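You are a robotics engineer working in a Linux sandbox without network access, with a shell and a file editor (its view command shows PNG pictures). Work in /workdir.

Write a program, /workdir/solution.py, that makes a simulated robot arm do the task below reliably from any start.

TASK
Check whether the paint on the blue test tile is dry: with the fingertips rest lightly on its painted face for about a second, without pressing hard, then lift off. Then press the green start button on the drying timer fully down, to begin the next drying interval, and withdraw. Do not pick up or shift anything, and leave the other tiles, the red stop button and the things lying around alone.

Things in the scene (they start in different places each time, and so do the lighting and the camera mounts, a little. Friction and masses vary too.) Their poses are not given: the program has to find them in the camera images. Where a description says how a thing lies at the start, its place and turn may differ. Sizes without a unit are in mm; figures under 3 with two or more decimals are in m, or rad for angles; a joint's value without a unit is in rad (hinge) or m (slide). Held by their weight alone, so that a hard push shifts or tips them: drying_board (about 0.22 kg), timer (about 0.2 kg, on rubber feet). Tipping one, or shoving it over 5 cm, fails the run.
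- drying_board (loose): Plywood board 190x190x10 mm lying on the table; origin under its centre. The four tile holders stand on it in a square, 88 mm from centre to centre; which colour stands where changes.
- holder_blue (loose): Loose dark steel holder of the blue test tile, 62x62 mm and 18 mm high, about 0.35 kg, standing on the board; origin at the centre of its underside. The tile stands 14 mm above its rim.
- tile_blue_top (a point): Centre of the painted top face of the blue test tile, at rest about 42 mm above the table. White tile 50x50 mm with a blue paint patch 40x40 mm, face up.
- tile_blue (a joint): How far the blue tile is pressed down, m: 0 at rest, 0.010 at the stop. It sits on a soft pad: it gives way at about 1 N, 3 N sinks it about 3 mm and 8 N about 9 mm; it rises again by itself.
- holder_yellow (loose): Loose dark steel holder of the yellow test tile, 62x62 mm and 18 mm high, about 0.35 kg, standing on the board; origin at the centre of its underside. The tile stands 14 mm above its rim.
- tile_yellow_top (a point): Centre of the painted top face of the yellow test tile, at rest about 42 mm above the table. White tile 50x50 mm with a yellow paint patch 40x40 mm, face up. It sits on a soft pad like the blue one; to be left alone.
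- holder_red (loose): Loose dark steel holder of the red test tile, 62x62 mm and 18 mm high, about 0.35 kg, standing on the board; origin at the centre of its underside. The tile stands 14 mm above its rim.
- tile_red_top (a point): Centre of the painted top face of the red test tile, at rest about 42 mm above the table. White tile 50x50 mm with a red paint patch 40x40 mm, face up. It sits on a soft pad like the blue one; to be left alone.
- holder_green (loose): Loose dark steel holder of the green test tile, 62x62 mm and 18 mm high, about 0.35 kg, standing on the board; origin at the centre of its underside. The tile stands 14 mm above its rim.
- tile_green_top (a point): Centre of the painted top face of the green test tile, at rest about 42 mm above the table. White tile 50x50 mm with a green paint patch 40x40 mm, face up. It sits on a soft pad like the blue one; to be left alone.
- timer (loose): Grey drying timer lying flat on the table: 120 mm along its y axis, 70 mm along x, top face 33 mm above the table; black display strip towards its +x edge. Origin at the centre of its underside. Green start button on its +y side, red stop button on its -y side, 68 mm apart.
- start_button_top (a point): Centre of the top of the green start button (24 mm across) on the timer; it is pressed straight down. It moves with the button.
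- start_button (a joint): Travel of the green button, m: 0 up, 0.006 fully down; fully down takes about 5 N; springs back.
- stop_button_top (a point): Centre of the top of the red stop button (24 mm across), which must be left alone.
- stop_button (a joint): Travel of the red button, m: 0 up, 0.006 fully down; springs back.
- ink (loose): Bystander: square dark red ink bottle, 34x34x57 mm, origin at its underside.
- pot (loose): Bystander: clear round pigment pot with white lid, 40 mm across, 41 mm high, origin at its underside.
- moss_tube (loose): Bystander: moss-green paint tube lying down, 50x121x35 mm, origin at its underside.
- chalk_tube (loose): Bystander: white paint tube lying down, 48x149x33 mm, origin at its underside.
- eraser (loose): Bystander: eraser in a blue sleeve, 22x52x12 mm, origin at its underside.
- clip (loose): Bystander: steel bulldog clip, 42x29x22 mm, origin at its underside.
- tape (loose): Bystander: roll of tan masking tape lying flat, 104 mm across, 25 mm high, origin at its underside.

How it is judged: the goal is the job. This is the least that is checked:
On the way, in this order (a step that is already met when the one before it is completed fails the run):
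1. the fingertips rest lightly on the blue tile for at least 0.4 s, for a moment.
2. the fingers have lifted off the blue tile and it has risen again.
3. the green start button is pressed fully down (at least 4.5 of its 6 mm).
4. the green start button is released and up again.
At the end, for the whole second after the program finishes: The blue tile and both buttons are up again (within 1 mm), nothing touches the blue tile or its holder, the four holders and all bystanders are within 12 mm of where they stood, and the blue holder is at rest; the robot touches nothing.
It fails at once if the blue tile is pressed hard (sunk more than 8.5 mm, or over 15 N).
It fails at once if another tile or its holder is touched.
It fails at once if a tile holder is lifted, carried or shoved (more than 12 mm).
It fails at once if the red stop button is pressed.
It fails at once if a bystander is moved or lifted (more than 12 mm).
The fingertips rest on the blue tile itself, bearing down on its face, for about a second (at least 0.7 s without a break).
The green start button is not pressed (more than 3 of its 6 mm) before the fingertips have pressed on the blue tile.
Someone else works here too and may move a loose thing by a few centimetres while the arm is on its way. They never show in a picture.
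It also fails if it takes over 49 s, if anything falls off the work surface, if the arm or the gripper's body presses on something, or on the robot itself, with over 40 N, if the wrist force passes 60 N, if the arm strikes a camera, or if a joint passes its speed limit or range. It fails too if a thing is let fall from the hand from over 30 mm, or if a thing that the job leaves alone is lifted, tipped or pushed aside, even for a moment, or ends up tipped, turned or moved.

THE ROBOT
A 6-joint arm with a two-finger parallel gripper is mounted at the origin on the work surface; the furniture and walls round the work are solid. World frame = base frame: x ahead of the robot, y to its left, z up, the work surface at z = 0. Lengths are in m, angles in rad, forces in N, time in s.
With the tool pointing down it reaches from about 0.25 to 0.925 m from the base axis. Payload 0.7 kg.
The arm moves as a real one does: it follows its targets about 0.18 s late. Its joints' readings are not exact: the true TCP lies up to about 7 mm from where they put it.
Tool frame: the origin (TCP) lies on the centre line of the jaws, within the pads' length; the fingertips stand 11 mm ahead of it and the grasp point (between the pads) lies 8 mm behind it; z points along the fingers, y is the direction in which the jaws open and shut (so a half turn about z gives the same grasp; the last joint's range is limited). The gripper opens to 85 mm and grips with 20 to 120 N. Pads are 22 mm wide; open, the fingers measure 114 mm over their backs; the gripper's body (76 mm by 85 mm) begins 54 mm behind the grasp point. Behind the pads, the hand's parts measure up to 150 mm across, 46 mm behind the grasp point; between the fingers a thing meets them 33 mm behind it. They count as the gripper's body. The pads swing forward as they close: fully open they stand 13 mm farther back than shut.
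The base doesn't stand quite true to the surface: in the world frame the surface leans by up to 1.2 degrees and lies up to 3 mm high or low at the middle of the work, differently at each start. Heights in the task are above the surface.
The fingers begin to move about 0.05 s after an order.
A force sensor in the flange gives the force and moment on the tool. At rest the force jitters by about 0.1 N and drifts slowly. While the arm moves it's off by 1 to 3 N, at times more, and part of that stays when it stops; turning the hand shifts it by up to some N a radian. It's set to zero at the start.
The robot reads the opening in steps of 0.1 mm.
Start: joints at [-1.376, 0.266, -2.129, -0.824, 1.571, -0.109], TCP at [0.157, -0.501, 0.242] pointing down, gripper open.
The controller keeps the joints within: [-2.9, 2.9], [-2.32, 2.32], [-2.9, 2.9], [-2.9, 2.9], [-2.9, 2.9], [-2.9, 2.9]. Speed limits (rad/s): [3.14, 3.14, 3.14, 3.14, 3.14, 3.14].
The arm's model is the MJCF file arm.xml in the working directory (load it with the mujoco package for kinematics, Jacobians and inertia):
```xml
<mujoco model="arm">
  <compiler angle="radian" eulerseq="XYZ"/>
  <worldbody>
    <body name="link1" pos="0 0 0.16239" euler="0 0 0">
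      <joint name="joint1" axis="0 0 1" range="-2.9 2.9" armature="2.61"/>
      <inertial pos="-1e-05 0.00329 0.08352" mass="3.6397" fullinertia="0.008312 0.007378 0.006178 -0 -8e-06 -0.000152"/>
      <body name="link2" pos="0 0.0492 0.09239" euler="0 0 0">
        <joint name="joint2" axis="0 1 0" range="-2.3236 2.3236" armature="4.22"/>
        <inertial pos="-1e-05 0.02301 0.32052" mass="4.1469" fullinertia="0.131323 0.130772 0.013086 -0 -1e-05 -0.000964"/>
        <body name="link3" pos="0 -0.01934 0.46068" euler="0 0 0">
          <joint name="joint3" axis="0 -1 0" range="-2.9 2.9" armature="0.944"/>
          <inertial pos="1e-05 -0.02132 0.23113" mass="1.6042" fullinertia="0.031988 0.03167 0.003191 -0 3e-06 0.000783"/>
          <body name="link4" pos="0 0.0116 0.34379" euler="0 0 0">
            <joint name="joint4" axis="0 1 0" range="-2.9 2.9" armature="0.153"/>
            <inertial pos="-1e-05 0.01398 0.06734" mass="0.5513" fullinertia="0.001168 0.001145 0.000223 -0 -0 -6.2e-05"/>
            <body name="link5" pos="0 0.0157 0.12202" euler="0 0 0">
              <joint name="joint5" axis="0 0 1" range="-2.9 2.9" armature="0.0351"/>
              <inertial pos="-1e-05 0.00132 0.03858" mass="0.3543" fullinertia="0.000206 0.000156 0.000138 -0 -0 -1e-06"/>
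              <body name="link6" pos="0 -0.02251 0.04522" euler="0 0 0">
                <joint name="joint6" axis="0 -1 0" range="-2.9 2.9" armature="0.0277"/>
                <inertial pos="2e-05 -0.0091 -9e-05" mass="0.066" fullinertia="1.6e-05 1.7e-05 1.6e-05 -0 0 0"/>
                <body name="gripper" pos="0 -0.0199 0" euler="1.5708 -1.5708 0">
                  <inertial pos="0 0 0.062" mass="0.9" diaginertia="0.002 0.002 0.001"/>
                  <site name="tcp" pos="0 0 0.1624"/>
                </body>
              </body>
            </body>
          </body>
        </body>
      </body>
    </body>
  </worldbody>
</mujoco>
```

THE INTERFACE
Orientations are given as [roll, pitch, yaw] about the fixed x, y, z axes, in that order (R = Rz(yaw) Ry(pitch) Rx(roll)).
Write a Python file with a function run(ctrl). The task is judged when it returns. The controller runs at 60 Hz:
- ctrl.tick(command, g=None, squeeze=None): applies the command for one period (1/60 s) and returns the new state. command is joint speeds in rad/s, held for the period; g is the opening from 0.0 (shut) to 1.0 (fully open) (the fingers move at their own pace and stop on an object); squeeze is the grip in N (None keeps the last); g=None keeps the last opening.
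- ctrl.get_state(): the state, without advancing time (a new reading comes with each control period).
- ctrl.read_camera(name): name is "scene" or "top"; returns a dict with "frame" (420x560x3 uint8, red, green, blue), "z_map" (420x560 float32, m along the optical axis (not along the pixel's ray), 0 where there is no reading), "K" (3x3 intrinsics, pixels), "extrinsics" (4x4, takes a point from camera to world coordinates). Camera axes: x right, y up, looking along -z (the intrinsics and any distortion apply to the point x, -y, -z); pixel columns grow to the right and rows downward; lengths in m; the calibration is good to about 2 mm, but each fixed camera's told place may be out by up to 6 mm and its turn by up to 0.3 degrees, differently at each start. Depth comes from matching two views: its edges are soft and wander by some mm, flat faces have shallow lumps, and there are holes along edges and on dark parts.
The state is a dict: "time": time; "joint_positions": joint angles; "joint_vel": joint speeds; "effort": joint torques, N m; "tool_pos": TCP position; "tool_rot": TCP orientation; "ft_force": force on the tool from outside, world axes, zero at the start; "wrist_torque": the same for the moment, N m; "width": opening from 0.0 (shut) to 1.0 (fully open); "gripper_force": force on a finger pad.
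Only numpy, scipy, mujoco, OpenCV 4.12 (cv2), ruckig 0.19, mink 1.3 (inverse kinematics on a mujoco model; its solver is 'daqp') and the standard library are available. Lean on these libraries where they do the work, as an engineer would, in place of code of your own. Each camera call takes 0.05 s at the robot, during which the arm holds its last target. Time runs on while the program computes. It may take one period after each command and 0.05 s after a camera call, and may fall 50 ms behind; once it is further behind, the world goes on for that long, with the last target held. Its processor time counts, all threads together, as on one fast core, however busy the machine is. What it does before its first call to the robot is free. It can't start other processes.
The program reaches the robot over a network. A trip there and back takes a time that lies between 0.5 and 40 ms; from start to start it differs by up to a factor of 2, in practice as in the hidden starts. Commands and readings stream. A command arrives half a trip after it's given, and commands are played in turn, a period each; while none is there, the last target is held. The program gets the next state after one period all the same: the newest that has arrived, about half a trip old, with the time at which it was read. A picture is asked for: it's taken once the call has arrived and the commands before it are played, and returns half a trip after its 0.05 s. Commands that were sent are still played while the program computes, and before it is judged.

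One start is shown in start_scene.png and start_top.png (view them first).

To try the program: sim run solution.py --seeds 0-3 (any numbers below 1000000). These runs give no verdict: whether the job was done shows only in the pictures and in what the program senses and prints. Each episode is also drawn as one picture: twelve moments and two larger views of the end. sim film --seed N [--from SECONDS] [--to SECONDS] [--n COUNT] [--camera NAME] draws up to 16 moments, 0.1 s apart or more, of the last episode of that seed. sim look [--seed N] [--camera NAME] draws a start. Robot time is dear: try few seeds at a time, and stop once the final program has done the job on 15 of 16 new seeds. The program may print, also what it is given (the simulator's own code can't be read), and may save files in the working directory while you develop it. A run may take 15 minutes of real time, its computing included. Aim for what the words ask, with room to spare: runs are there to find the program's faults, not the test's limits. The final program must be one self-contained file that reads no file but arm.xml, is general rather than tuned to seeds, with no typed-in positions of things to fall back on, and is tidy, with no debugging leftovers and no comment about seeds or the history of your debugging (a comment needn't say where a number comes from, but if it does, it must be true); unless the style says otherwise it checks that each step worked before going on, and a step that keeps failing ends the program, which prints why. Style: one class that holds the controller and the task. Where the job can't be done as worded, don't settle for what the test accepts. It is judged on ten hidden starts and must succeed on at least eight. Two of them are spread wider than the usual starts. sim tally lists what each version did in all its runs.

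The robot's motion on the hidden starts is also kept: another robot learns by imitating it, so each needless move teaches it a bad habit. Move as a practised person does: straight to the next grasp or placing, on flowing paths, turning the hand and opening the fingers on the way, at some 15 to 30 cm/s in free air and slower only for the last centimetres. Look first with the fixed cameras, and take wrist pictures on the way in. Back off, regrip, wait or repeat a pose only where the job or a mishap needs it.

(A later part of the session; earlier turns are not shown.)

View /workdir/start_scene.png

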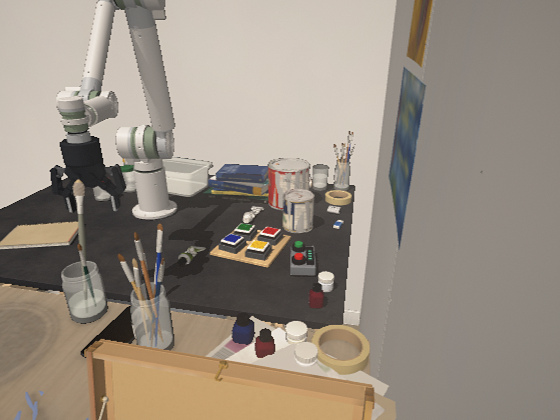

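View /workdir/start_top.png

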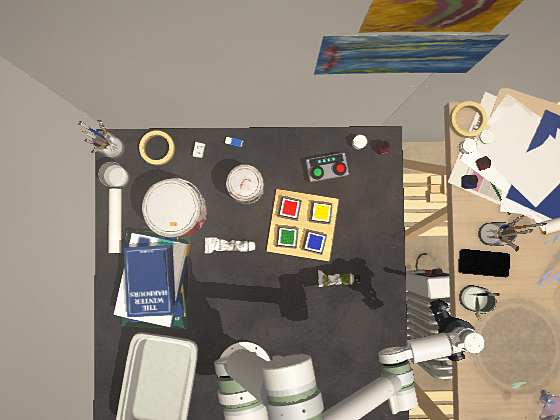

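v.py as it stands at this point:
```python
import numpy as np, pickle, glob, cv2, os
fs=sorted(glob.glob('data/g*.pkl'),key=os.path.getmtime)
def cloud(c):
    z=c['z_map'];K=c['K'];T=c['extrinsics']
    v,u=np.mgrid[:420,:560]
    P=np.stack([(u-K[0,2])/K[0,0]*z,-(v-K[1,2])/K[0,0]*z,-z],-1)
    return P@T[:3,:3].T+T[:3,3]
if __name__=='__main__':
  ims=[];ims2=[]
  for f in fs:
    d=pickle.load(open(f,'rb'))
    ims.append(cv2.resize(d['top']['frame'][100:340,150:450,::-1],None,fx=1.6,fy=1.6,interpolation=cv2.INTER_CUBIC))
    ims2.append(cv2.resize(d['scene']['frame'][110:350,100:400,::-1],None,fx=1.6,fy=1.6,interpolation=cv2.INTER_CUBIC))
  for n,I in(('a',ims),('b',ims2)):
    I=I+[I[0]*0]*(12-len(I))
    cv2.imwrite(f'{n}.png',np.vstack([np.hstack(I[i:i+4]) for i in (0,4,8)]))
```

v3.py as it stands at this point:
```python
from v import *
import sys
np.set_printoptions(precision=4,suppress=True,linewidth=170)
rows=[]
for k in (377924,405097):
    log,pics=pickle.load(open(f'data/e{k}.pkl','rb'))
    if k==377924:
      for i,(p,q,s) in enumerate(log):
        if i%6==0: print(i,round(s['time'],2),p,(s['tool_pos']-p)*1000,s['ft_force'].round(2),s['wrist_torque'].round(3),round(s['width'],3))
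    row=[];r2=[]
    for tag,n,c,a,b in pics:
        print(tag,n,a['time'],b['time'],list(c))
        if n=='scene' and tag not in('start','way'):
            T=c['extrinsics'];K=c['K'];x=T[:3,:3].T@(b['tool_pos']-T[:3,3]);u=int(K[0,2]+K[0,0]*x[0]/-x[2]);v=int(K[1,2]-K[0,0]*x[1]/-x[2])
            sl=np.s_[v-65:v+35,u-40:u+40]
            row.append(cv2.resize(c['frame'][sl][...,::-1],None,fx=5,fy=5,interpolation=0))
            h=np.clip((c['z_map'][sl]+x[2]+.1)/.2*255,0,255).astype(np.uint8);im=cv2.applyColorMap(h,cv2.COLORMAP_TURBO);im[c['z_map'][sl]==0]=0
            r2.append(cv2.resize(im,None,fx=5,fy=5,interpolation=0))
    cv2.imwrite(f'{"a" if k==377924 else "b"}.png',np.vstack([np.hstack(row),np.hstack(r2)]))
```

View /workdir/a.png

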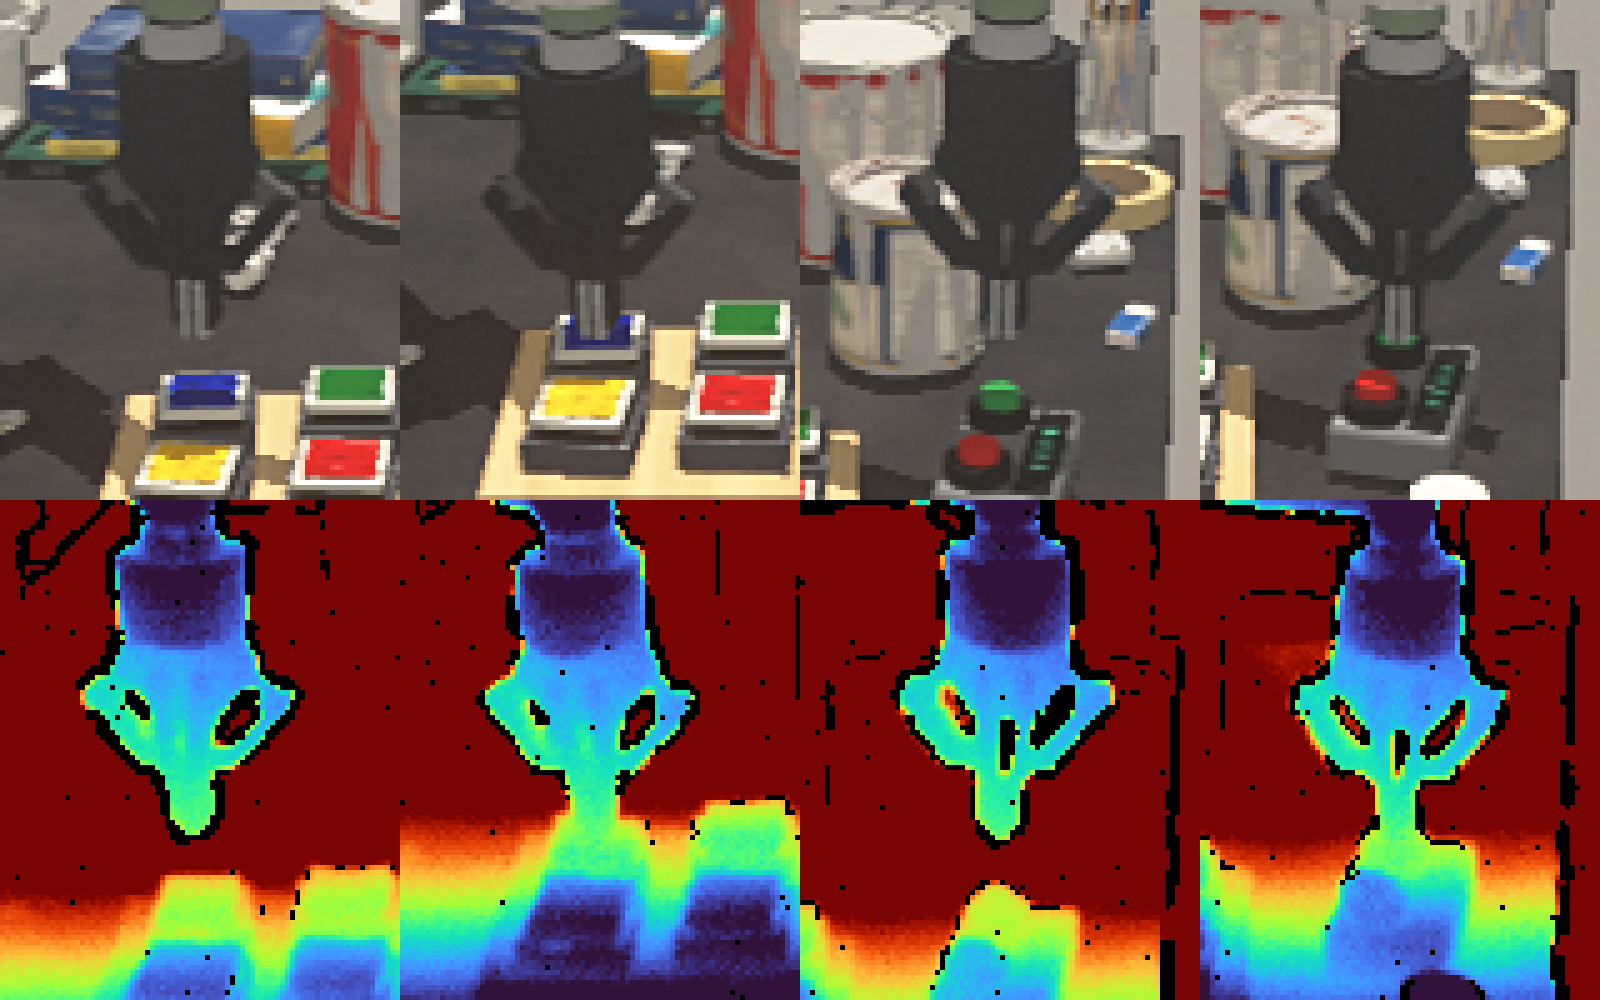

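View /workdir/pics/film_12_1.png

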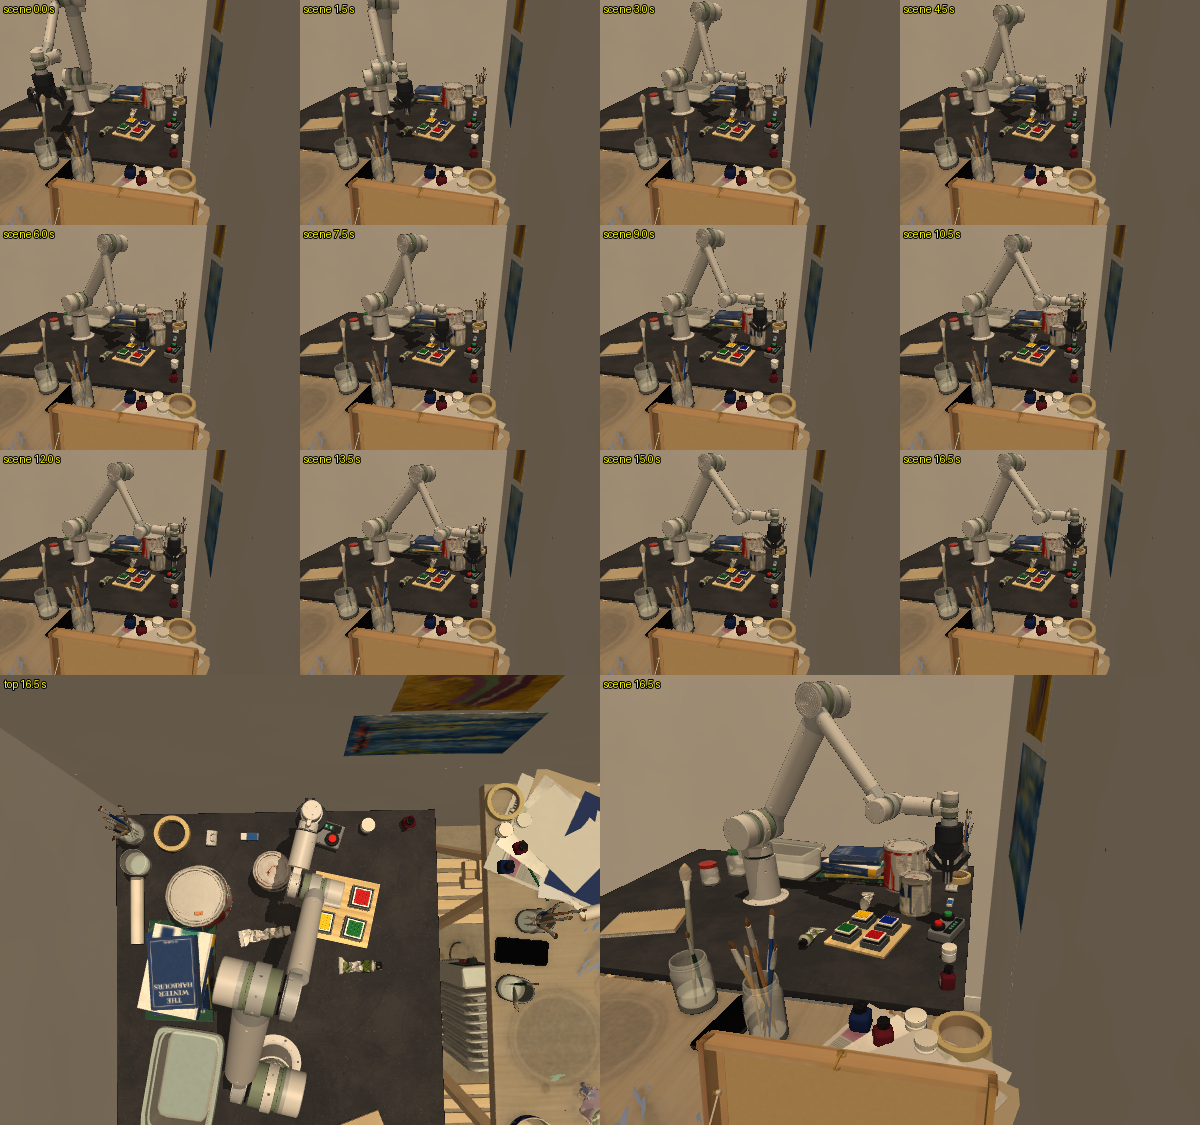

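```bash
cd /workdir; cat > v4.py <<'E'
from v import *
from scipy.spatial.transform import Rotation as Ro
from scipy.optimize import least_squares
np.set_printoptions(precision=1,suppress=True,linewidth=170)
ims=[]
for k in (377924,405097):
    log,pics=pickle.load(open(f'data/e{k}.pkl','rb'))
    for tag,n,c,a,b in pics:
        P=cloud(c)[c['z_map']>0]
        w=1-.05/(b['time']-a['time']);p=a['tool_pos']*(1-w)+b['tool_pos']*w
        R=Ro.from_euler('xyz',b['tool_rot']).as_matrix();L=(P-p)@R
        if n=='scene':
            out=[]
            for lo,hi in((-.135,-.115),(-.115,-.095),(-.095,-.075)):
              Q=L[(L[:,2]>lo)&(L[:,2]<hi)&(np.hypot(L[:,0],L[:,1])<.06)]
              if len(Q)<20: continue
              r=least_squares(lambda x:np.hypot(*(Q[:,:2]-x[:2]).T)-x[2],[0,0,.038],loss='cauchy',f_scale=.002)
              r2=least_squares(lambda x:np.hypot(*(Q[:,:2]-x[:2]).T)-.0375,[0,0],loss='cauchy',f_scale=.002)
              out+=[len(Q),r.x*1e3,r2.x*1e3]
            print(tag,((b['tool_pos']-a['tool_pos'])@R/(b['time']-a['time'])*1e3),*out)
            if tag.startswith('hover'):
                Q=L[(abs(L[:,0])<.09)&(abs(L[:,1])<.09)&(L[:,2]>-.2)&(L[:,2]<.07)]
                im=np.full((840,900,3),255,np.uint8)
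                for z in np.arange(-.2,.07,.02): cv2.line(im,(0,int((z+.2)*3000)),(900,int((z+.2)*3000)),(200,200,200));cv2.putText(im,f'{z*1e3:.0f}',(0,int((z+.2)*3000)),0,.4,(0,0,0))
                for x in (250,700):cv2.line(im,(x,0),(x,840),(200,200,200))
                for q in Q:
                    cv2.circle(im,(int(250+q[1]*3000),int((q[2]+.2)*3000)),1,(0,0,0),-1);cv2.circle(im,(int(700+q[0]*3000),int((q[2]+.2)*3000)),1,(200,0,0),-1)
                ims.append(im)
        elif tag=='start':
            Q=P[(np.hypot(P[:,0]-.55,P[:,1]-.02)<.1)&(P[:,2]>.1)];print('can',np.percentile(Q,[1,50,99],axis=0)*1e3)
cv2.imwrite('a.png',np.vstack([np.hstack(ims[:2]),np.hstack(ims[2:])]))
E
python v4.py
```

View /workdir/a.png

```text
can [[496.9 -56.1 104.5]
 [541.4  -8.6 119.5]
 [588.1  36.9 130. ]]
start [ 0.1 -0.   0. ] 247 [ 2.4  4.1 34.4] [-1.   5.6] 429 [-224.6   -2.4  237.2] [-18.3  -1.4] 301 [-1429941.2    36514.9  1430420.6] [-20.7  -7.1]
way [-15.3 -30.7  14.1] 256 [ 2.8  3.8 34.7] [-0.2  5.3] 427 [-193.6    1.3  206.8] [-16.7   2.3] 316 [-467.   -19.6  480.8] [-16.8   2.1]
way [-100.1 -166.7   63.5] 233 [ 1.2  1.4 34.4] [-2.2  2.9] 345 [-148.8    2.7  163.2] [-15.5   3.3] 338 [-129.    -0.8  145.1] [-17.    4.9]
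way [-185.5 -255.5  130.3] 184 [ 6.8  2.7 32.7] [1.  4.7] 282 [-153.1   -0.3  168.4] [-15.7   4.9] 283 [-234.2    1.2  249.9] [-16.7   9.7]
way [-206.2 -230.5  129.6] 148 [ 4.   3.3 34.3] [-0.   4.4] 234 [-80.    1.5  98.2] [-14.4   2.1] 227 [-141.8   -3.3  160.1] [-15.9   2.1]
way [-141.3 -111.3   83.6] 126 [ 4.9  2.8 35.5] [2.7 3.9] 211 [-106.2    3.8  125.3] [-12.8   3.8] 201 [-88.8   2.6 109.3] [-14.2   2.9]
way [-19.2 -22.9  15.8] 123 [-0.7  4.3 39.3] [1.2 3.2] 197 [-127.9    1.6  147. ] [-13.6   4. ] 186 [-431.2   -8.3  448.4] [-16.    9.9]
hover [-0.3 -0.5  0.2] 119 [ 6.8  1.4 32.9] [-0.8  2.5] 201 [-118.7   -1.2  137.5] [-13.1   1.1] 187 [-184.5   -4.3  203.3] [-15.6   3.2]
touch [0.  0.2 0.2] 118 [ 2.2  2.3 35.1] [-1.1  2.8] 191 [-66.8   3.3  86.5] [-13.7   2.8] 200 [-177.     0.2  196.4] [-13.8   6.6]
way [ -9.  -59.9 -15.6] 118 [ 5.4  0.3 34.3] [1.5 1.7] 204 [-217.3   -3.7  235.4] [-12.6   3.1] 197 [-97.    3.2 117.9] [-13.8   2.6]
way [ -58.  -210.7   14.3] 118 [ 7.   1.8 33.7] [2.4 3.1] 188 [-131.6    4.4  151. ] [-13.2   3.9] 206 [-211.2   -1.4  230.6] [-12.7  10. ]
way [ -70.2 -249.3   16. ] 128 [ 1.   4.7 39.7] [3.9 3.4] 211 [-145.5    3.9  166.1] [-10.9   4.1] 208 [-121.9    5.4  143.8] [-12.3   2.7]
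way [ -34.2 -116.5    8.7] 120 [11.9 -0.6 32. ] [ 4.8 -1.2] 201 [-106.3    1.6  128.4] [-10.7   2.1] 193 [-153.    -0.1  175.2] [-11.7   1.5]
hover2 [-0.6 -0.3  0.5] 116 [13.   0.1 31.8] [5.8 0.8] 189 [-69.7  -2.   92.1] [-11.    1.2] 196 [-138.6   -2.1  160.8] [-11.8  -2.3]
touch2 [ 0.  -0.1 -0.2] 115 [ 1.5  1.4 39.2] [3.7 2.1] 205 [-80.4   3.4 102.8] [-10.7   2.5] 197 [-103.6    0.6  126.2] [-11.6   3. ]
can [[490.5 -45.4 101.2]
 [535.4  -2.1 110.1]
 [583.4  45.3 119.2]]
start [-0.1 -0.   0. ] 307 [ 4.9  2.6 36.6] [3.9 3. ] 375 [-168.5    2.1  184.5] [-17.   -6.1] 347 [-109.5    3.3  129.2] [-11.9   2.6]
way [-26.4 -45.4  19.4] 282 [ 6.3  2.3 35.1] [3.7 3.2] 329 [-202.     2.5  217.8] [-18.7  -5.3] 417 [-243.9   -7.   260.6] [-13.1   3.6]
way [-129.7 -217.4   77. ] 291 [ 6.4  2.3 34.8] [3.6 3.7] 282 [-194.1    0.2  211.3] [-15.5  -2.3] 378 [-77.4   1.6  97.8] [-12.5   4. ]
way [-236.6 -332.1  132.7] 231 [ 8.1  2.8 35.2] [5.5 3.7] 219 [-156.9    9.4  175.6] [-13.7   1.9] 324 [-102.     3.5  122.1] [-11.6   4.9]
way [-273.5 -287.3  138.6] 150 [14.1  4.3 32.6] [8.5 6. ] 179 [-116.9    6.1  139.4] [-9.4  4.1] 249 [-70.    5.8  95.4] [-8.4  5.8]
way [-161.  -157.7   75.9] 130 [13.2  0.5 33.9] [9.  1.4] 164 [-151.3   -4.2  174.1] [-9.7 -1.9] 200 [-69.3  -1.2  95.7] [-8.3  1.7]
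way [-24.  -26.6  18.3] 122 [12.4  0.5 32.7] [6.8 2. ] 152 [-66.2   1.3  90. ] [-9.3  0.9] 192 [-92.7  -1.3 115.9] [-10.5  -0.4]
hover [-0.5 -0.5  0.2] 124 [12.3  0.1 33.3] [7.3 0.8] 144 [-111.3    0.3  134.2] [-9.5 -0.6] 198 [-86.2  -1.3 109.6] [-9.   0.4]
touch [-0.  -0.1 -0. ] 107 [ 8.5 -0.4 35.4] [ 6.1 -0. ] 132 [-156.3    2.4  177.8] [-11.   -3.8] 171 [-74.3   3.5  98.7] [-9.6 -1.3]
way [-10.  -52.1 -19.4] 133 [ 9.6  1.  36.3] [8.2 1.5] 147 [-95.3   3.5 118.5] [-11.1  -0.8] 190 [-58.7   0.2  83.8] [-8.4  0.2]
way [ -56.  -168.    25.1] 142 [ 3.8  4.8 41.7] [8.1 2.5] 161 [-138.7    9.7  161.6] [-10.6   4.9] 202 [-75.3   4.2 100.1] [-8.9  1.3]
way [ -66.6 -196.9   28. ] 128 [12.  -0.3 34.1] [7.8 0.2] 173 [-152.6   -0.7  174.6] [-10.4   1.2] 198 [-75.6   0.1 100.3] [-8.6  2.9]
way [-30.9 -90.3  14.5] 133 [ 9.  -0.7 36.6] [ 8.  -0.9] 159 [-123.4   -4.1  147. ] [-9.4  0.9] 195 [-68.6   0.   93.5] [-7.8 -0.3]
hover2 [-0.5 -0.1  0.5] 121 [ 5.9  0.8 39.7] [8.4 1.1] 164 [-78.   -1.6 101.7] [-10.1   1.8] 195 [-55.6  -0.   81.9] [-8.2 -0.8]
touch2 [0.4 0.2 0. ] 105 [11.4 -0.7 35.2] [ 8.6 -0.7] 143 [-86.1  -6.8 110.5] [-6.7 -1.8] 181 [-78.9  -2.5 105. ] [-7.2 -1.3]
```

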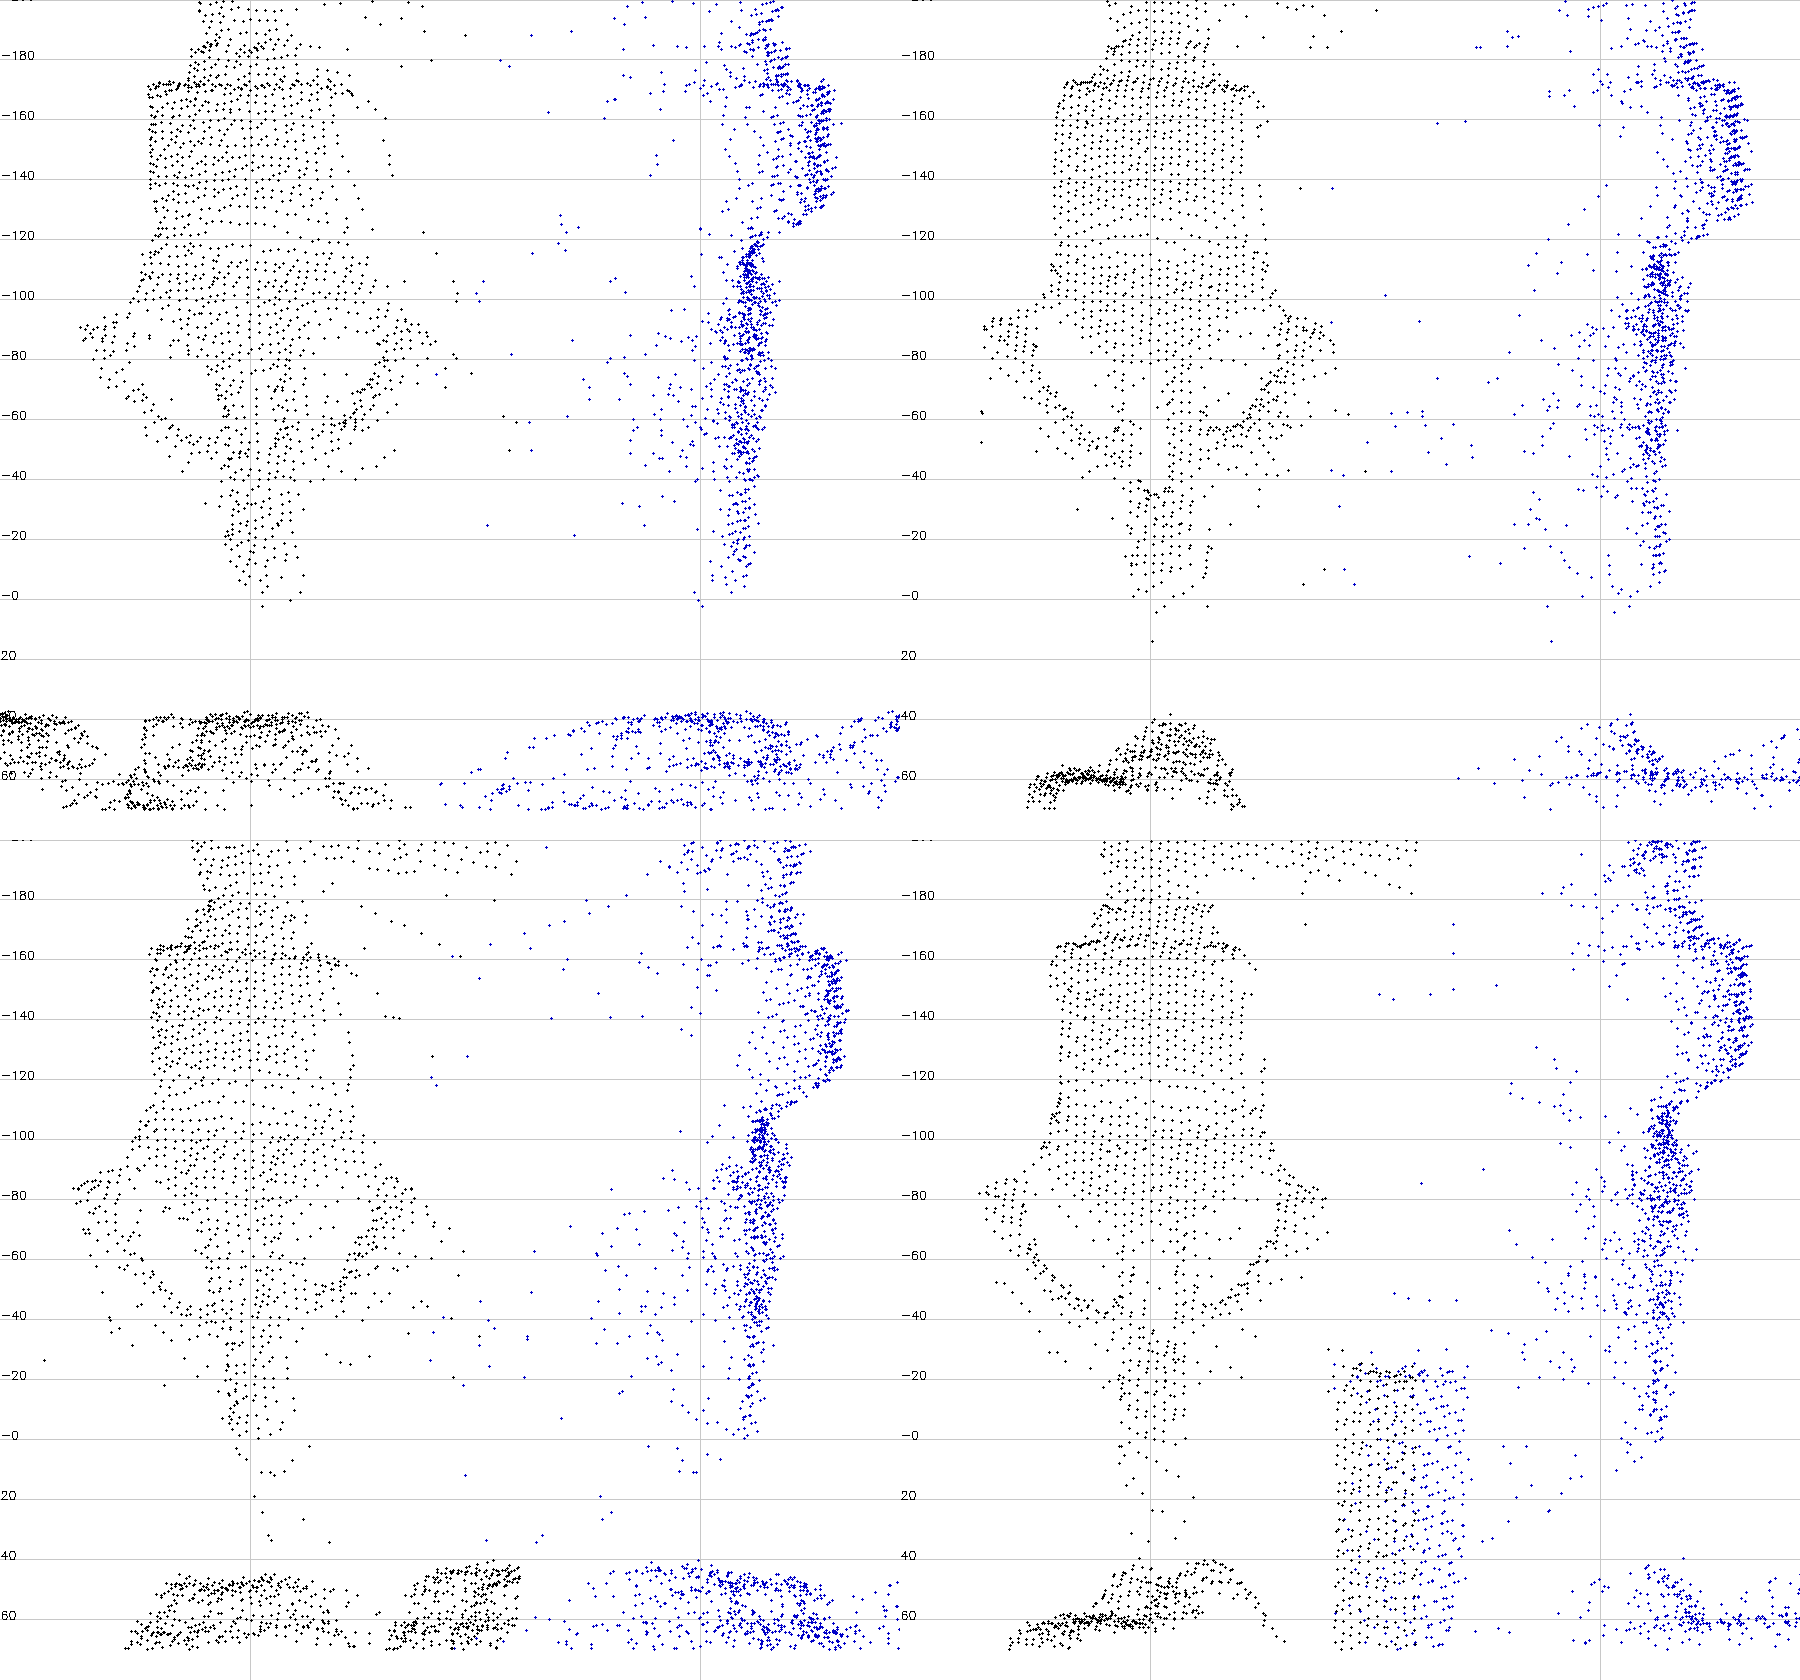

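```bash
cd /workdir; cat > solution.py <<'E'
"""Touch the blue test tile lightly, then press the timer's green start button.

The top camera finds the targets and the tall things round them. Just above each
target the scene camera measures the target against the hand itself, which cancels
the camera's and the arm's calibration errors and catches a target that was moved.
The last millimetres are made by feel, with the shut fingertips.
"""
from collections import deque

import cv2
import mink
import mujoco
import numpy as np
from ruckig import InputParameter, Ruckig, Trajectory
from scipy.interpolate import BPoly
from scipy.optimize import least_squares

DT = 1 / 60
UP = np.array([0.0, 0.0, 1.0])
ATTEMPTS = 3

# Hand, in the tool frame.
TIP = 0.011                 # fingertips ahead of the TCP
SHOULDER = 0.164            # top of the hand's round body behind the TCP
BODY_RADIUS = 0.0375
FLANGE_RADIUS = 0.024
HAND_BOXES = np.array([     # shut hand: half size in x and y, underside above the tips
    [0.014, 0.018, 0.000],
    [0.020, 0.050, 0.045],
    [0.020, 0.068, 0.065],
    [0.038, 0.043, 0.073]])

# Targets. A patch's width is that of the square with the same second moment.
HUES = {"blue": (115, 14), "green": (66, 18), "red": (0, 10)}   # centre, half range
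TILE_WIDTH, TILE_HEIGHT = 0.040, 0.042
BUTTON_WIDTH, BUTTON_HEIGHT = 0.021, 0.052
BUTTON_SPACING, BUTTON_TRAVEL = 0.068, 0.006
SEARCH_RADIUS = 0.10        # how far from its last known place a target is sought

# Motion.
HOVER = 0.045               # fingertips above a target for the close look
STANDOFF = 0.008            # fingertips above a target where feeling begins
OVERREACH = 0.014           # give up this far below a target's expected face
CLEARANCE = 0.025           # wanted between the hand and tall things
TRAVEL_SPEED, LOOK_SPEED, FEEL_SPEED, SEAT_SPEED = 0.28, 0.04, 0.015, 0.005

# Forces, N.
TOUCH_FORCE = 1.2           # the arm's lag then carries the tile on to about 3 N
REST_FORCE = (1.8, 6.0)
SEATED_FORCE = 7.0
BUMP_FORCE = 12.0
REST_TIME = 1.0


class PaintCheck:
    def __init__(self, ctrl):
        self.ctrl = ctrl
        self.arm = mink.Configuration(mujoco.MjModel.from_xml_path("arm.xml"))
        self.limits = [mink.ConfigurationLimit(self.arm.model)]
        self.tcp_task = mink.FrameTask("tcp", "site", position_cost=1.0, orientation_cost=0.3)
        self.state = ctrl.get_state()
        self.arm.update(self.state["joint_positions"])
        self.aim = self.tips()                      # commanded place of the fingertips
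        self.yaw = self.state["tool_rot"][2]
        self.speed = 0.0
        self.forces = deque([self.state["ft_force"]], maxlen=15)
        self.tare = 0.0
        self.camera_error = np.zeros(3)             # scene camera's frame minus the arm's
        self.obstacles = self.tile = self.button = None

    # ---- the task ----

    def run(self):
        try:
            self.survey()
            self.attempt("touching the blue tile", self.touch_tile)
            self.attempt("pressing the start button", self.press_button)
            self.withdraw(0.10)
        except RuntimeError as error:
            print(f"Stopped: {error}")
        else:
            print("Touched the blue tile and pressed the start button.")

    def attempt(self, name, step):
        """Run a step, which returns what went wrong or None, until it works."""
        for _ in range(ATTEMPTS):
            fault = step()
            if fault is None:
                return
            print(f"{name}: {fault}")
            self.withdraw(HOVER)
        raise RuntimeError(f"{name} failed {ATTEMPTS} times")

    def survey(self):
        for _ in range(ATTEMPTS):
            view = self.look("top")
            self.tile, self.button = self.find_tile(view), self.find_button(view)
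            if self.tile is not None and self.button is not None:
                self.obstacles = self.find_obstacles(view)
                return
        raise RuntimeError(f"the {'blue tile' if self.tile is None else 'start button'} is not in view")

    def touch_tile(self):
        self.tile, arrived = self.approach(self.tile, self.find_tile)
        if not arrived:
            return "could not line the fingers up with the tile"
        while self.load() < REST_FORCE[0]:
            if not self.feel(self.tile[2] - OVERREACH, FEEL_SPEED, TOUCH_FORCE):
                return "felt no tile"
            self.hold(0.2)
        if self.load() > REST_FORCE[1]:
            return "met something hard"
        loads = self.hold(REST_TIME / 2)
        button = self.find_button(self.look("scene"), self.button + self.camera_error)
        if button is not None:
            self.button = button - self.camera_error
        loads += self.hold(REST_TIME / 2 - 0.2)
        if min(loads) < TOUCH_FORCE:
            return "the fingertips did not stay on the tile"
        return None

    def press_button(self):
        self.button, arrived = self.approach(self.button, self.find_button)
        if not arrived:
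            return "could not line the fingers up with the button"
        if not self.feel(self.button[2] - OVERREACH, FEEL_SPEED, TOUCH_FORCE):
            return "felt no button"
        top = self.tips()[2]
        if not (self.feel(top - BUTTON_TRAVEL, FEEL_SPEED, SEATED_FORCE)
                or self.feel(top - 2 * BUTTON_TRAVEL, SEAT_SPEED, SEATED_FORCE)):
            return "the button did not reach its stop"
        self.hold(0.1)
        travel = top - self.tips()[2]
        if travel < 0.75 * BUTTON_TRAVEL:
            return f"the button gave way by only {travel * 1000:.1f} mm"
        return None

    def approach(self, target, find):
        """Bring the fingertips just above a target. Returns its place and whether that worked."""
        for _ in range(ATTEMPTS):
            self.travel(target + HOVER * UP, self.clear_yaw(target))
            view = self.look("scene")
            error = self.find_hand(view)
            seen = find(view, target + self.camera_error)
            if error is None or seen is None:
                continue
            self.camera_error = error
            target = seen - error
            if np.linalg.norm((target - self.aim)[:2]) < HOVER / 2:
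                self.descend(target + STANDOFF * UP, self.clear_yaw(target))
                return target, True
        return target, False

    def withdraw(self, height):
        self.follow(self.curve(self.aim, self.aim + height * UP), self.yaw, TRAVEL_SPEED, 0.0)
        self.hold(0.25)
        if np.linalg.norm(self.tips() - self.aim) > 0.015:
            raise RuntimeError("the hand did not come free")

    # ---- seeing ----

    def look(self, camera):
        """A picture as colours and world points, with the TCP's place when it was taken."""
        before = self.state
        shot = self.ctrl.read_camera(camera)
        self.state = after = self.ctrl.get_state()
        back = min(1.0, 0.055 / max(after["time"] - before["time"], DT))
        depth, k, pose = shot["z_map"], shot["K"], shot["extrinsics"].astype(np.float32)
        rows, columns = np.indices(depth.shape, dtype=np.float32)
        local = cv2.merge([(columns - float(k[0, 2])) / float(k[0, 0]) * depth,
                           (float(k[1, 2]) - rows) / float(k[1, 1]) * depth, -depth])
        return {"hsv": cv2.cvtColor(shot["frame"], cv2.COLOR_RGB2HSV),
                "points": cv2.transform(local, pose[:3]), "depth": depth, "focal": k[0, 0],
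                "tcp": after["tool_pos"] + back * (before["tool_pos"] - after["tool_pos"])}

    @staticmethod
    def patches(view, colour, width, height):
        """Centres of the patches of a colour with about this width and height, best first."""
        hue, saturation, value = cv2.split(view["hsv"])
        centre, spread = HUES[colour]
        wanted = np.abs((np.arange(256) - centre + 90) % 180 - 90) <= spread
        mask = cv2.LUT(hue, wanted.astype(np.uint8)) & (saturation > 90) & (value > 40)
        count, labels, stats, _ = cv2.connectedComponentsWithStats(mask, connectivity=4)
        found = []
        for label in range(1, count):
            left, top, columns, rows, area = stats[label]
            if not 12 <= area <= 1000:
                continue
            box = np.s_[top:top + rows, left:left + columns]
            inside = labels[box] == label
            measured = inside & (view["depth"][box] > 0)
            if measured.sum() < area / 2:
                continue
            place = view["points"][box][measured].mean(axis=0).astype(float)
            pixel = np.median(view["depth"][box][measured]) / view["focal"]
            misfit = abs(np.sqrt(12) * np.nonzero(inside)[1].std() * pixel / width - 1)
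            if misfit < 0.3 and abs(place[2] - height) < 0.025:
                found.append((misfit, place))
        return [place for _, place in sorted(found, key=lambda item: item[0])]

    @staticmethod
    def pick(candidates, partners, gap, near):
        """The first candidate that has a partner at a distance within gap and lies near `near`."""
        for place in candidates:
            if near is None or np.linalg.norm(place - near) < SEARCH_RADIUS:
                if any(gap[0] < np.linalg.norm(place - other) < gap[1] for other in partners):
                    return place
        return None

    def find_tile(self, view, near=None):
        """The blue patch that has another tile beside it."""
        blue, green, red = (self.patches(view, colour, TILE_WIDTH, TILE_HEIGHT)
                            for colour in ("blue", "green", "red"))
        return self.pick(blue, green + red, (0.055, 0.17), near)

    def find_button(self, view, near=None):
        """The green disc that has the red one beside it."""
        green, red = (self.patches(view, colour, BUTTON_WIDTH, BUTTON_HEIGHT)
                      for colour in ("green", "red"))
        return self.pick(green, red, (BUTTON_SPACING - 0.014, BUTTON_SPACING + 0.014), near)

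    @staticmethod
    def find_hand(view):
        """Where the camera sees the hand's round body, less where the joints put it."""
        shoulder = view["tcp"] + SHOULDER * UP
        points = view["points"].reshape(-1, 3)
        points = points[np.abs(points[:, 2] - shoulder[2]) < 0.05] - shoulder

        def distance(shift, cloud):
            radius = np.hypot(*(cloud[:, :2] - shift[:2]).T)
            body = np.maximum(radius - BODY_RADIUS, cloud[:, 2] - shift[2])
            return np.minimum(body, radius - FLANGE_RADIUS)

        error = np.zeros(3)
        for reach, scale in ((0.065, 0.005), (0.046, 0.002)):
            local = points - error
            cloud = points[(np.hypot(local[:, 0], local[:, 1]) < reach)
                           & (local[:, 2] > -0.032) & (local[:, 2] < 0.016)]
            if len(cloud) < 80:
                return None
            error = least_squares(distance, error, args=(cloud,), loss="cauchy",
                                  f_scale=scale, x_scale=0.01, xtol=1e-3, max_nfev=15).x
        fits = np.median(np.abs(distance(error, cloud))) < 0.004
        return error if fits and np.linalg.norm(error) < 0.03 else None

    @staticmethod
    def find_obstacles(view):
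        """Tops of the things that are taller than the targets and lower than the parked hand."""
        points, depth = view["points"], view["depth"]
        filled = cv2.medianBlur(depth, 3)
        smooth = cv2.morphologyEx(filled, cv2.MORPH_GRADIENT, np.ones((3, 3), np.uint8)) < 0.04
        tall = (depth > 0) & smooth & (points[..., 2] > 0.08) & (points[..., 2] < 0.21)
        return points[::2, ::2][tall[::2, ::2]].astype(float)

    # ---- planning ----

    def clearance(self, tips, yaw):
        """Gap between the shut hand and the obstacles, counted up to CLEARANCE."""
        offsets = self.obstacles - tips
        offsets = offsets[np.abs(offsets[:, :2]).max(axis=1) < 0.11]
        turn = np.array([[np.cos(yaw), -np.sin(yaw)], [np.sin(yaw), np.cos(yaw)]])
        beside = (np.abs(offsets[:, :2] @ turn)[:, None] - HAND_BOXES[:, :2]).max(axis=2)
        below = HAND_BOXES[:, 2] - offsets[:, 2:]
        return np.maximum(beside, below).min(initial=CLEARANCE)

    def clear_yaw(self, target):
        """The yaw nearest the present one that keeps the hand clear at a target."""
        lowest = target - BUTTON_TRAVEL * UP
        return max(self.yaw + np.radians(np.arange(-90, 91, 15)),
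                   key=lambda yaw: self.clearance(lowest, yaw) - 0.004 * abs(yaw - self.yaw))

    @staticmethod
    def curve(*controls):
        """Points along the Bezier curve with these control points."""
        return BPoly(np.array(controls)[:, None], [0, 1])(np.linspace(0, 1, 201))

    def travel(self, goal, yaw):
        """Arc to a goal, rising first if the hand is low, and arrive moving downward."""
        start = self.aim
        span = np.linalg.norm(goal - start)
        if span < 0.002:
            self.hold(0.1)
            return
        wanted = min(self.clearance(start, self.yaw), self.clearance(goal, yaw)) - 0.002
        for extra in np.arange(0.0, 0.2, 0.025):
            level = goal[2] + min(0.04, span / 4) + extra
            leave = start + (level - start[2]) * UP if start[2] < level else (3 * start + goal) / 4
            path = self.curve(start, leave, goal + (level - goal[2]) * UP, goal)
            checks = zip(path[::20], np.linspace(self.yaw, yaw, len(path[::20])))
            if all(self.clearance(*pose) >= wanted for pose in checks):
                self.follow(path, yaw, TRAVEL_SPEED, LOOK_SPEED if span > 0.015 else 0.0)
                return
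        raise RuntimeError("found no clear path")

    def descend(self, goal, yaw):
        """Glide down to a goal, centring early, and zero the force on the way."""
        drop = (self.aim[2] - goal[2]) * UP
        path = self.curve(self.aim, self.aim - 0.2 * drop, goal + 0.7 * drop, goal)
        self.follow(path, yaw, TRAVEL_SPEED / 2, FEEL_SPEED, acceleration=0.4)
        self.tare = np.median([force[2] for force in self.forces])

    # ---- moving and feeling ----

    def tips(self):
        return self.state["tool_pos"] - TIP * UP

    def load(self):
        """Upward force on the fingertips."""
        return np.mean([force[2] for force in list(self.forces)[-3:]]) - self.tare

    def step(self, aim, yaw):
        """One control period towards a place of the shut fingertips, pointing down."""
        self.tcp_task.set_target(mink.SE3.from_rotation_and_translation(
            mink.SO3.from_rpy_radians(np.pi, 0.0, yaw), aim + TIP * UP))
        speeds = mink.solve_ik(self.arm, [self.tcp_task], DT, "daqp", 1e-6, limits=self.limits)
        speeds /= max(1.0, np.abs(speeds).max() / 2.5)
        self.arm.integrate_inplace(speeds, DT)
        self.speed = np.linalg.norm(aim - self.aim) / DT
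        self.aim, self.yaw = aim, yaw
        self.state = self.ctrl.tick(speeds, g=0.0)
        self.forces.append(self.state["ft_force"])

    def hold(self, duration):
        """Stay put; returns the loads felt meanwhile."""
        loads = []
        for _ in range(round(duration / DT)):
            self.step(self.aim, self.yaw)
            loads.append(self.load())
        return loads

    def follow(self, path, yaw, top_speed, end_speed, acceleration=0.8):
        """Run along a path with limited jerk, turning the hand on the way."""
        lengths = np.r_[0.0, np.cumsum(np.linalg.norm(np.diff(path, axis=0), axis=1))]
        plan, motion = InputParameter(2), Trajectory(2)
        plan.current_position, plan.target_position = [0.0, self.yaw], [lengths[-1], yaw]
        plan.current_velocity, plan.target_velocity = [self.speed, 0.0], [end_speed, 0.0]
        plan.max_velocity, plan.max_acceleration = [top_speed, 1.5], [acceleration, 5.0]
        plan.max_jerk = [6.0, 30.0]
        Ruckig(2).calculate(plan, motion)
        ticks = max(1, round(motion.duration / DT))
        for tick in range(1, ticks + 1):
            along, heading = motion.at_time(motion.duration * tick / ticks)[0]
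            last = self.aim
            self.step(np.array([np.interp(along, lengths, axis) for axis in path.T]), heading)
            if self.aim[2] <= last[2] and self.load() > BUMP_FORCE:
                self.back_out(path[lengths <= along][::-1])
                raise RuntimeError("the hand ran into something")

    def back_out(self, trail):
        """Retrace the last centimetres of a path after a bump."""
        for point in trail:
            if np.linalg.norm(point - trail[0]) > 0.06:
                break
            if np.linalg.norm(point - self.aim) > TRAVEL_SPEED * DT / 2:
                self.step(point, self.yaw)

    def feel(self, floor, speed, force):
        """Creep down until the load reaches force (True) or the height floor (False)."""
        while self.aim[2] > floor:
            self.step(self.aim - speed * DT * UP, self.yaw)
            if self.load() > force:
                return True
        return False


def run(ctrl):
    PaintCheck(ctrl).run()
E
cat > off.py <<'E'
from v import *
import solution as S, time
np.set_printoptions(precision=1,suppress=True,linewidth=170)
class C:
    def __init__(s,a,b=None):s.a=a;s.b=b or a;s.st=a
    def get_state(s):return s.st
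    def read_camera(s,n):s.st=s.b;return s.c
def view(c,a,b=None):
    k=C(a,b);p=S.PaintCheck(k);k.c=c;return p,p.look('x')
f=lambda x:None if x is None else x*1e3
if __name__=='__main__':
  for fn in fs:
    d=pickle.load(open(fn,'rb'));t=time.time();p,v=view(d['top'],d['s']);t=time.time();a=p.find_tile(v);b=p.find_button(v);p.obstacles=p.find_obstacles(v);y=p.clear_yaw(b);t=time.time()-t
    _,w=view(d['scene'],d['s'])
    print(f(a),f(b),f(p.find_tile(w,a)-a),f(p.find_button(w,b)-b),f(p.find_hand(w)),len(p.obstacles),round(y,2),f(p.clearance(b-.006*S.UP,y)),f(p.clearance(p.aim,p.yaw)),round(t,3))
  for k in (377924,405097):
    log,pics=pickle.load(open(f'data/e{k}.pkl','rb'))
    for tag,n,c,a,b in pics:
        if n=='scene':
            p,w=view(c,a,b);t=time.time();h=p.find_hand(w);t=time.time()-t;print(tag,f(h),f(p.find_tile(w)),f(p.find_button(w)),round(t,3))
E
python off.py
```

```text
[ 480.  -162.6   37.7] [ 650.4 -106.9   42.7] [ 3.9 -3.  -0.9] [  6.4 -15.6   6.1] [-2.2 -4.8 -2.3] 9157 -1.27 25.0 25.0 0.028
[ 405.9 -235.6   40.3] [ 620.8 -175.7   53.6] [-3.5  1.3  9.7] [-2.5  1.1  5.4] [-4.7 -1.2  7. ] 8008 -1.27 25.0 25.0 0.022
[ 430.  -405.    39.4] [ 591.3 -127.8   48.8] [ 2.6 -4.1  9.6] [ 0.6 -4.4  5. ] [-8.9 -2.8  2.8] 10666 -1.27 25.0 25.0 0.026
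Traceback (most recent call last):
  File "/workdir/off.py", line 15, in <module>
    print(f(a),f(b),f(p.find_tile(w,a)-a),f(p.find_button(w,b)-b),f(p.find_hand(w)),len(p.obstacles),round(y,2),f(p.clearance(b-.006*S.UP,y)),f(p.clearance(p.aim,p.yaw)),round(t,3))
                                            ~~~~~~~~~~~~~~~~~~^~
TypeError: unsupported operand type(s) for -: 'NoneType' and 'float'
```

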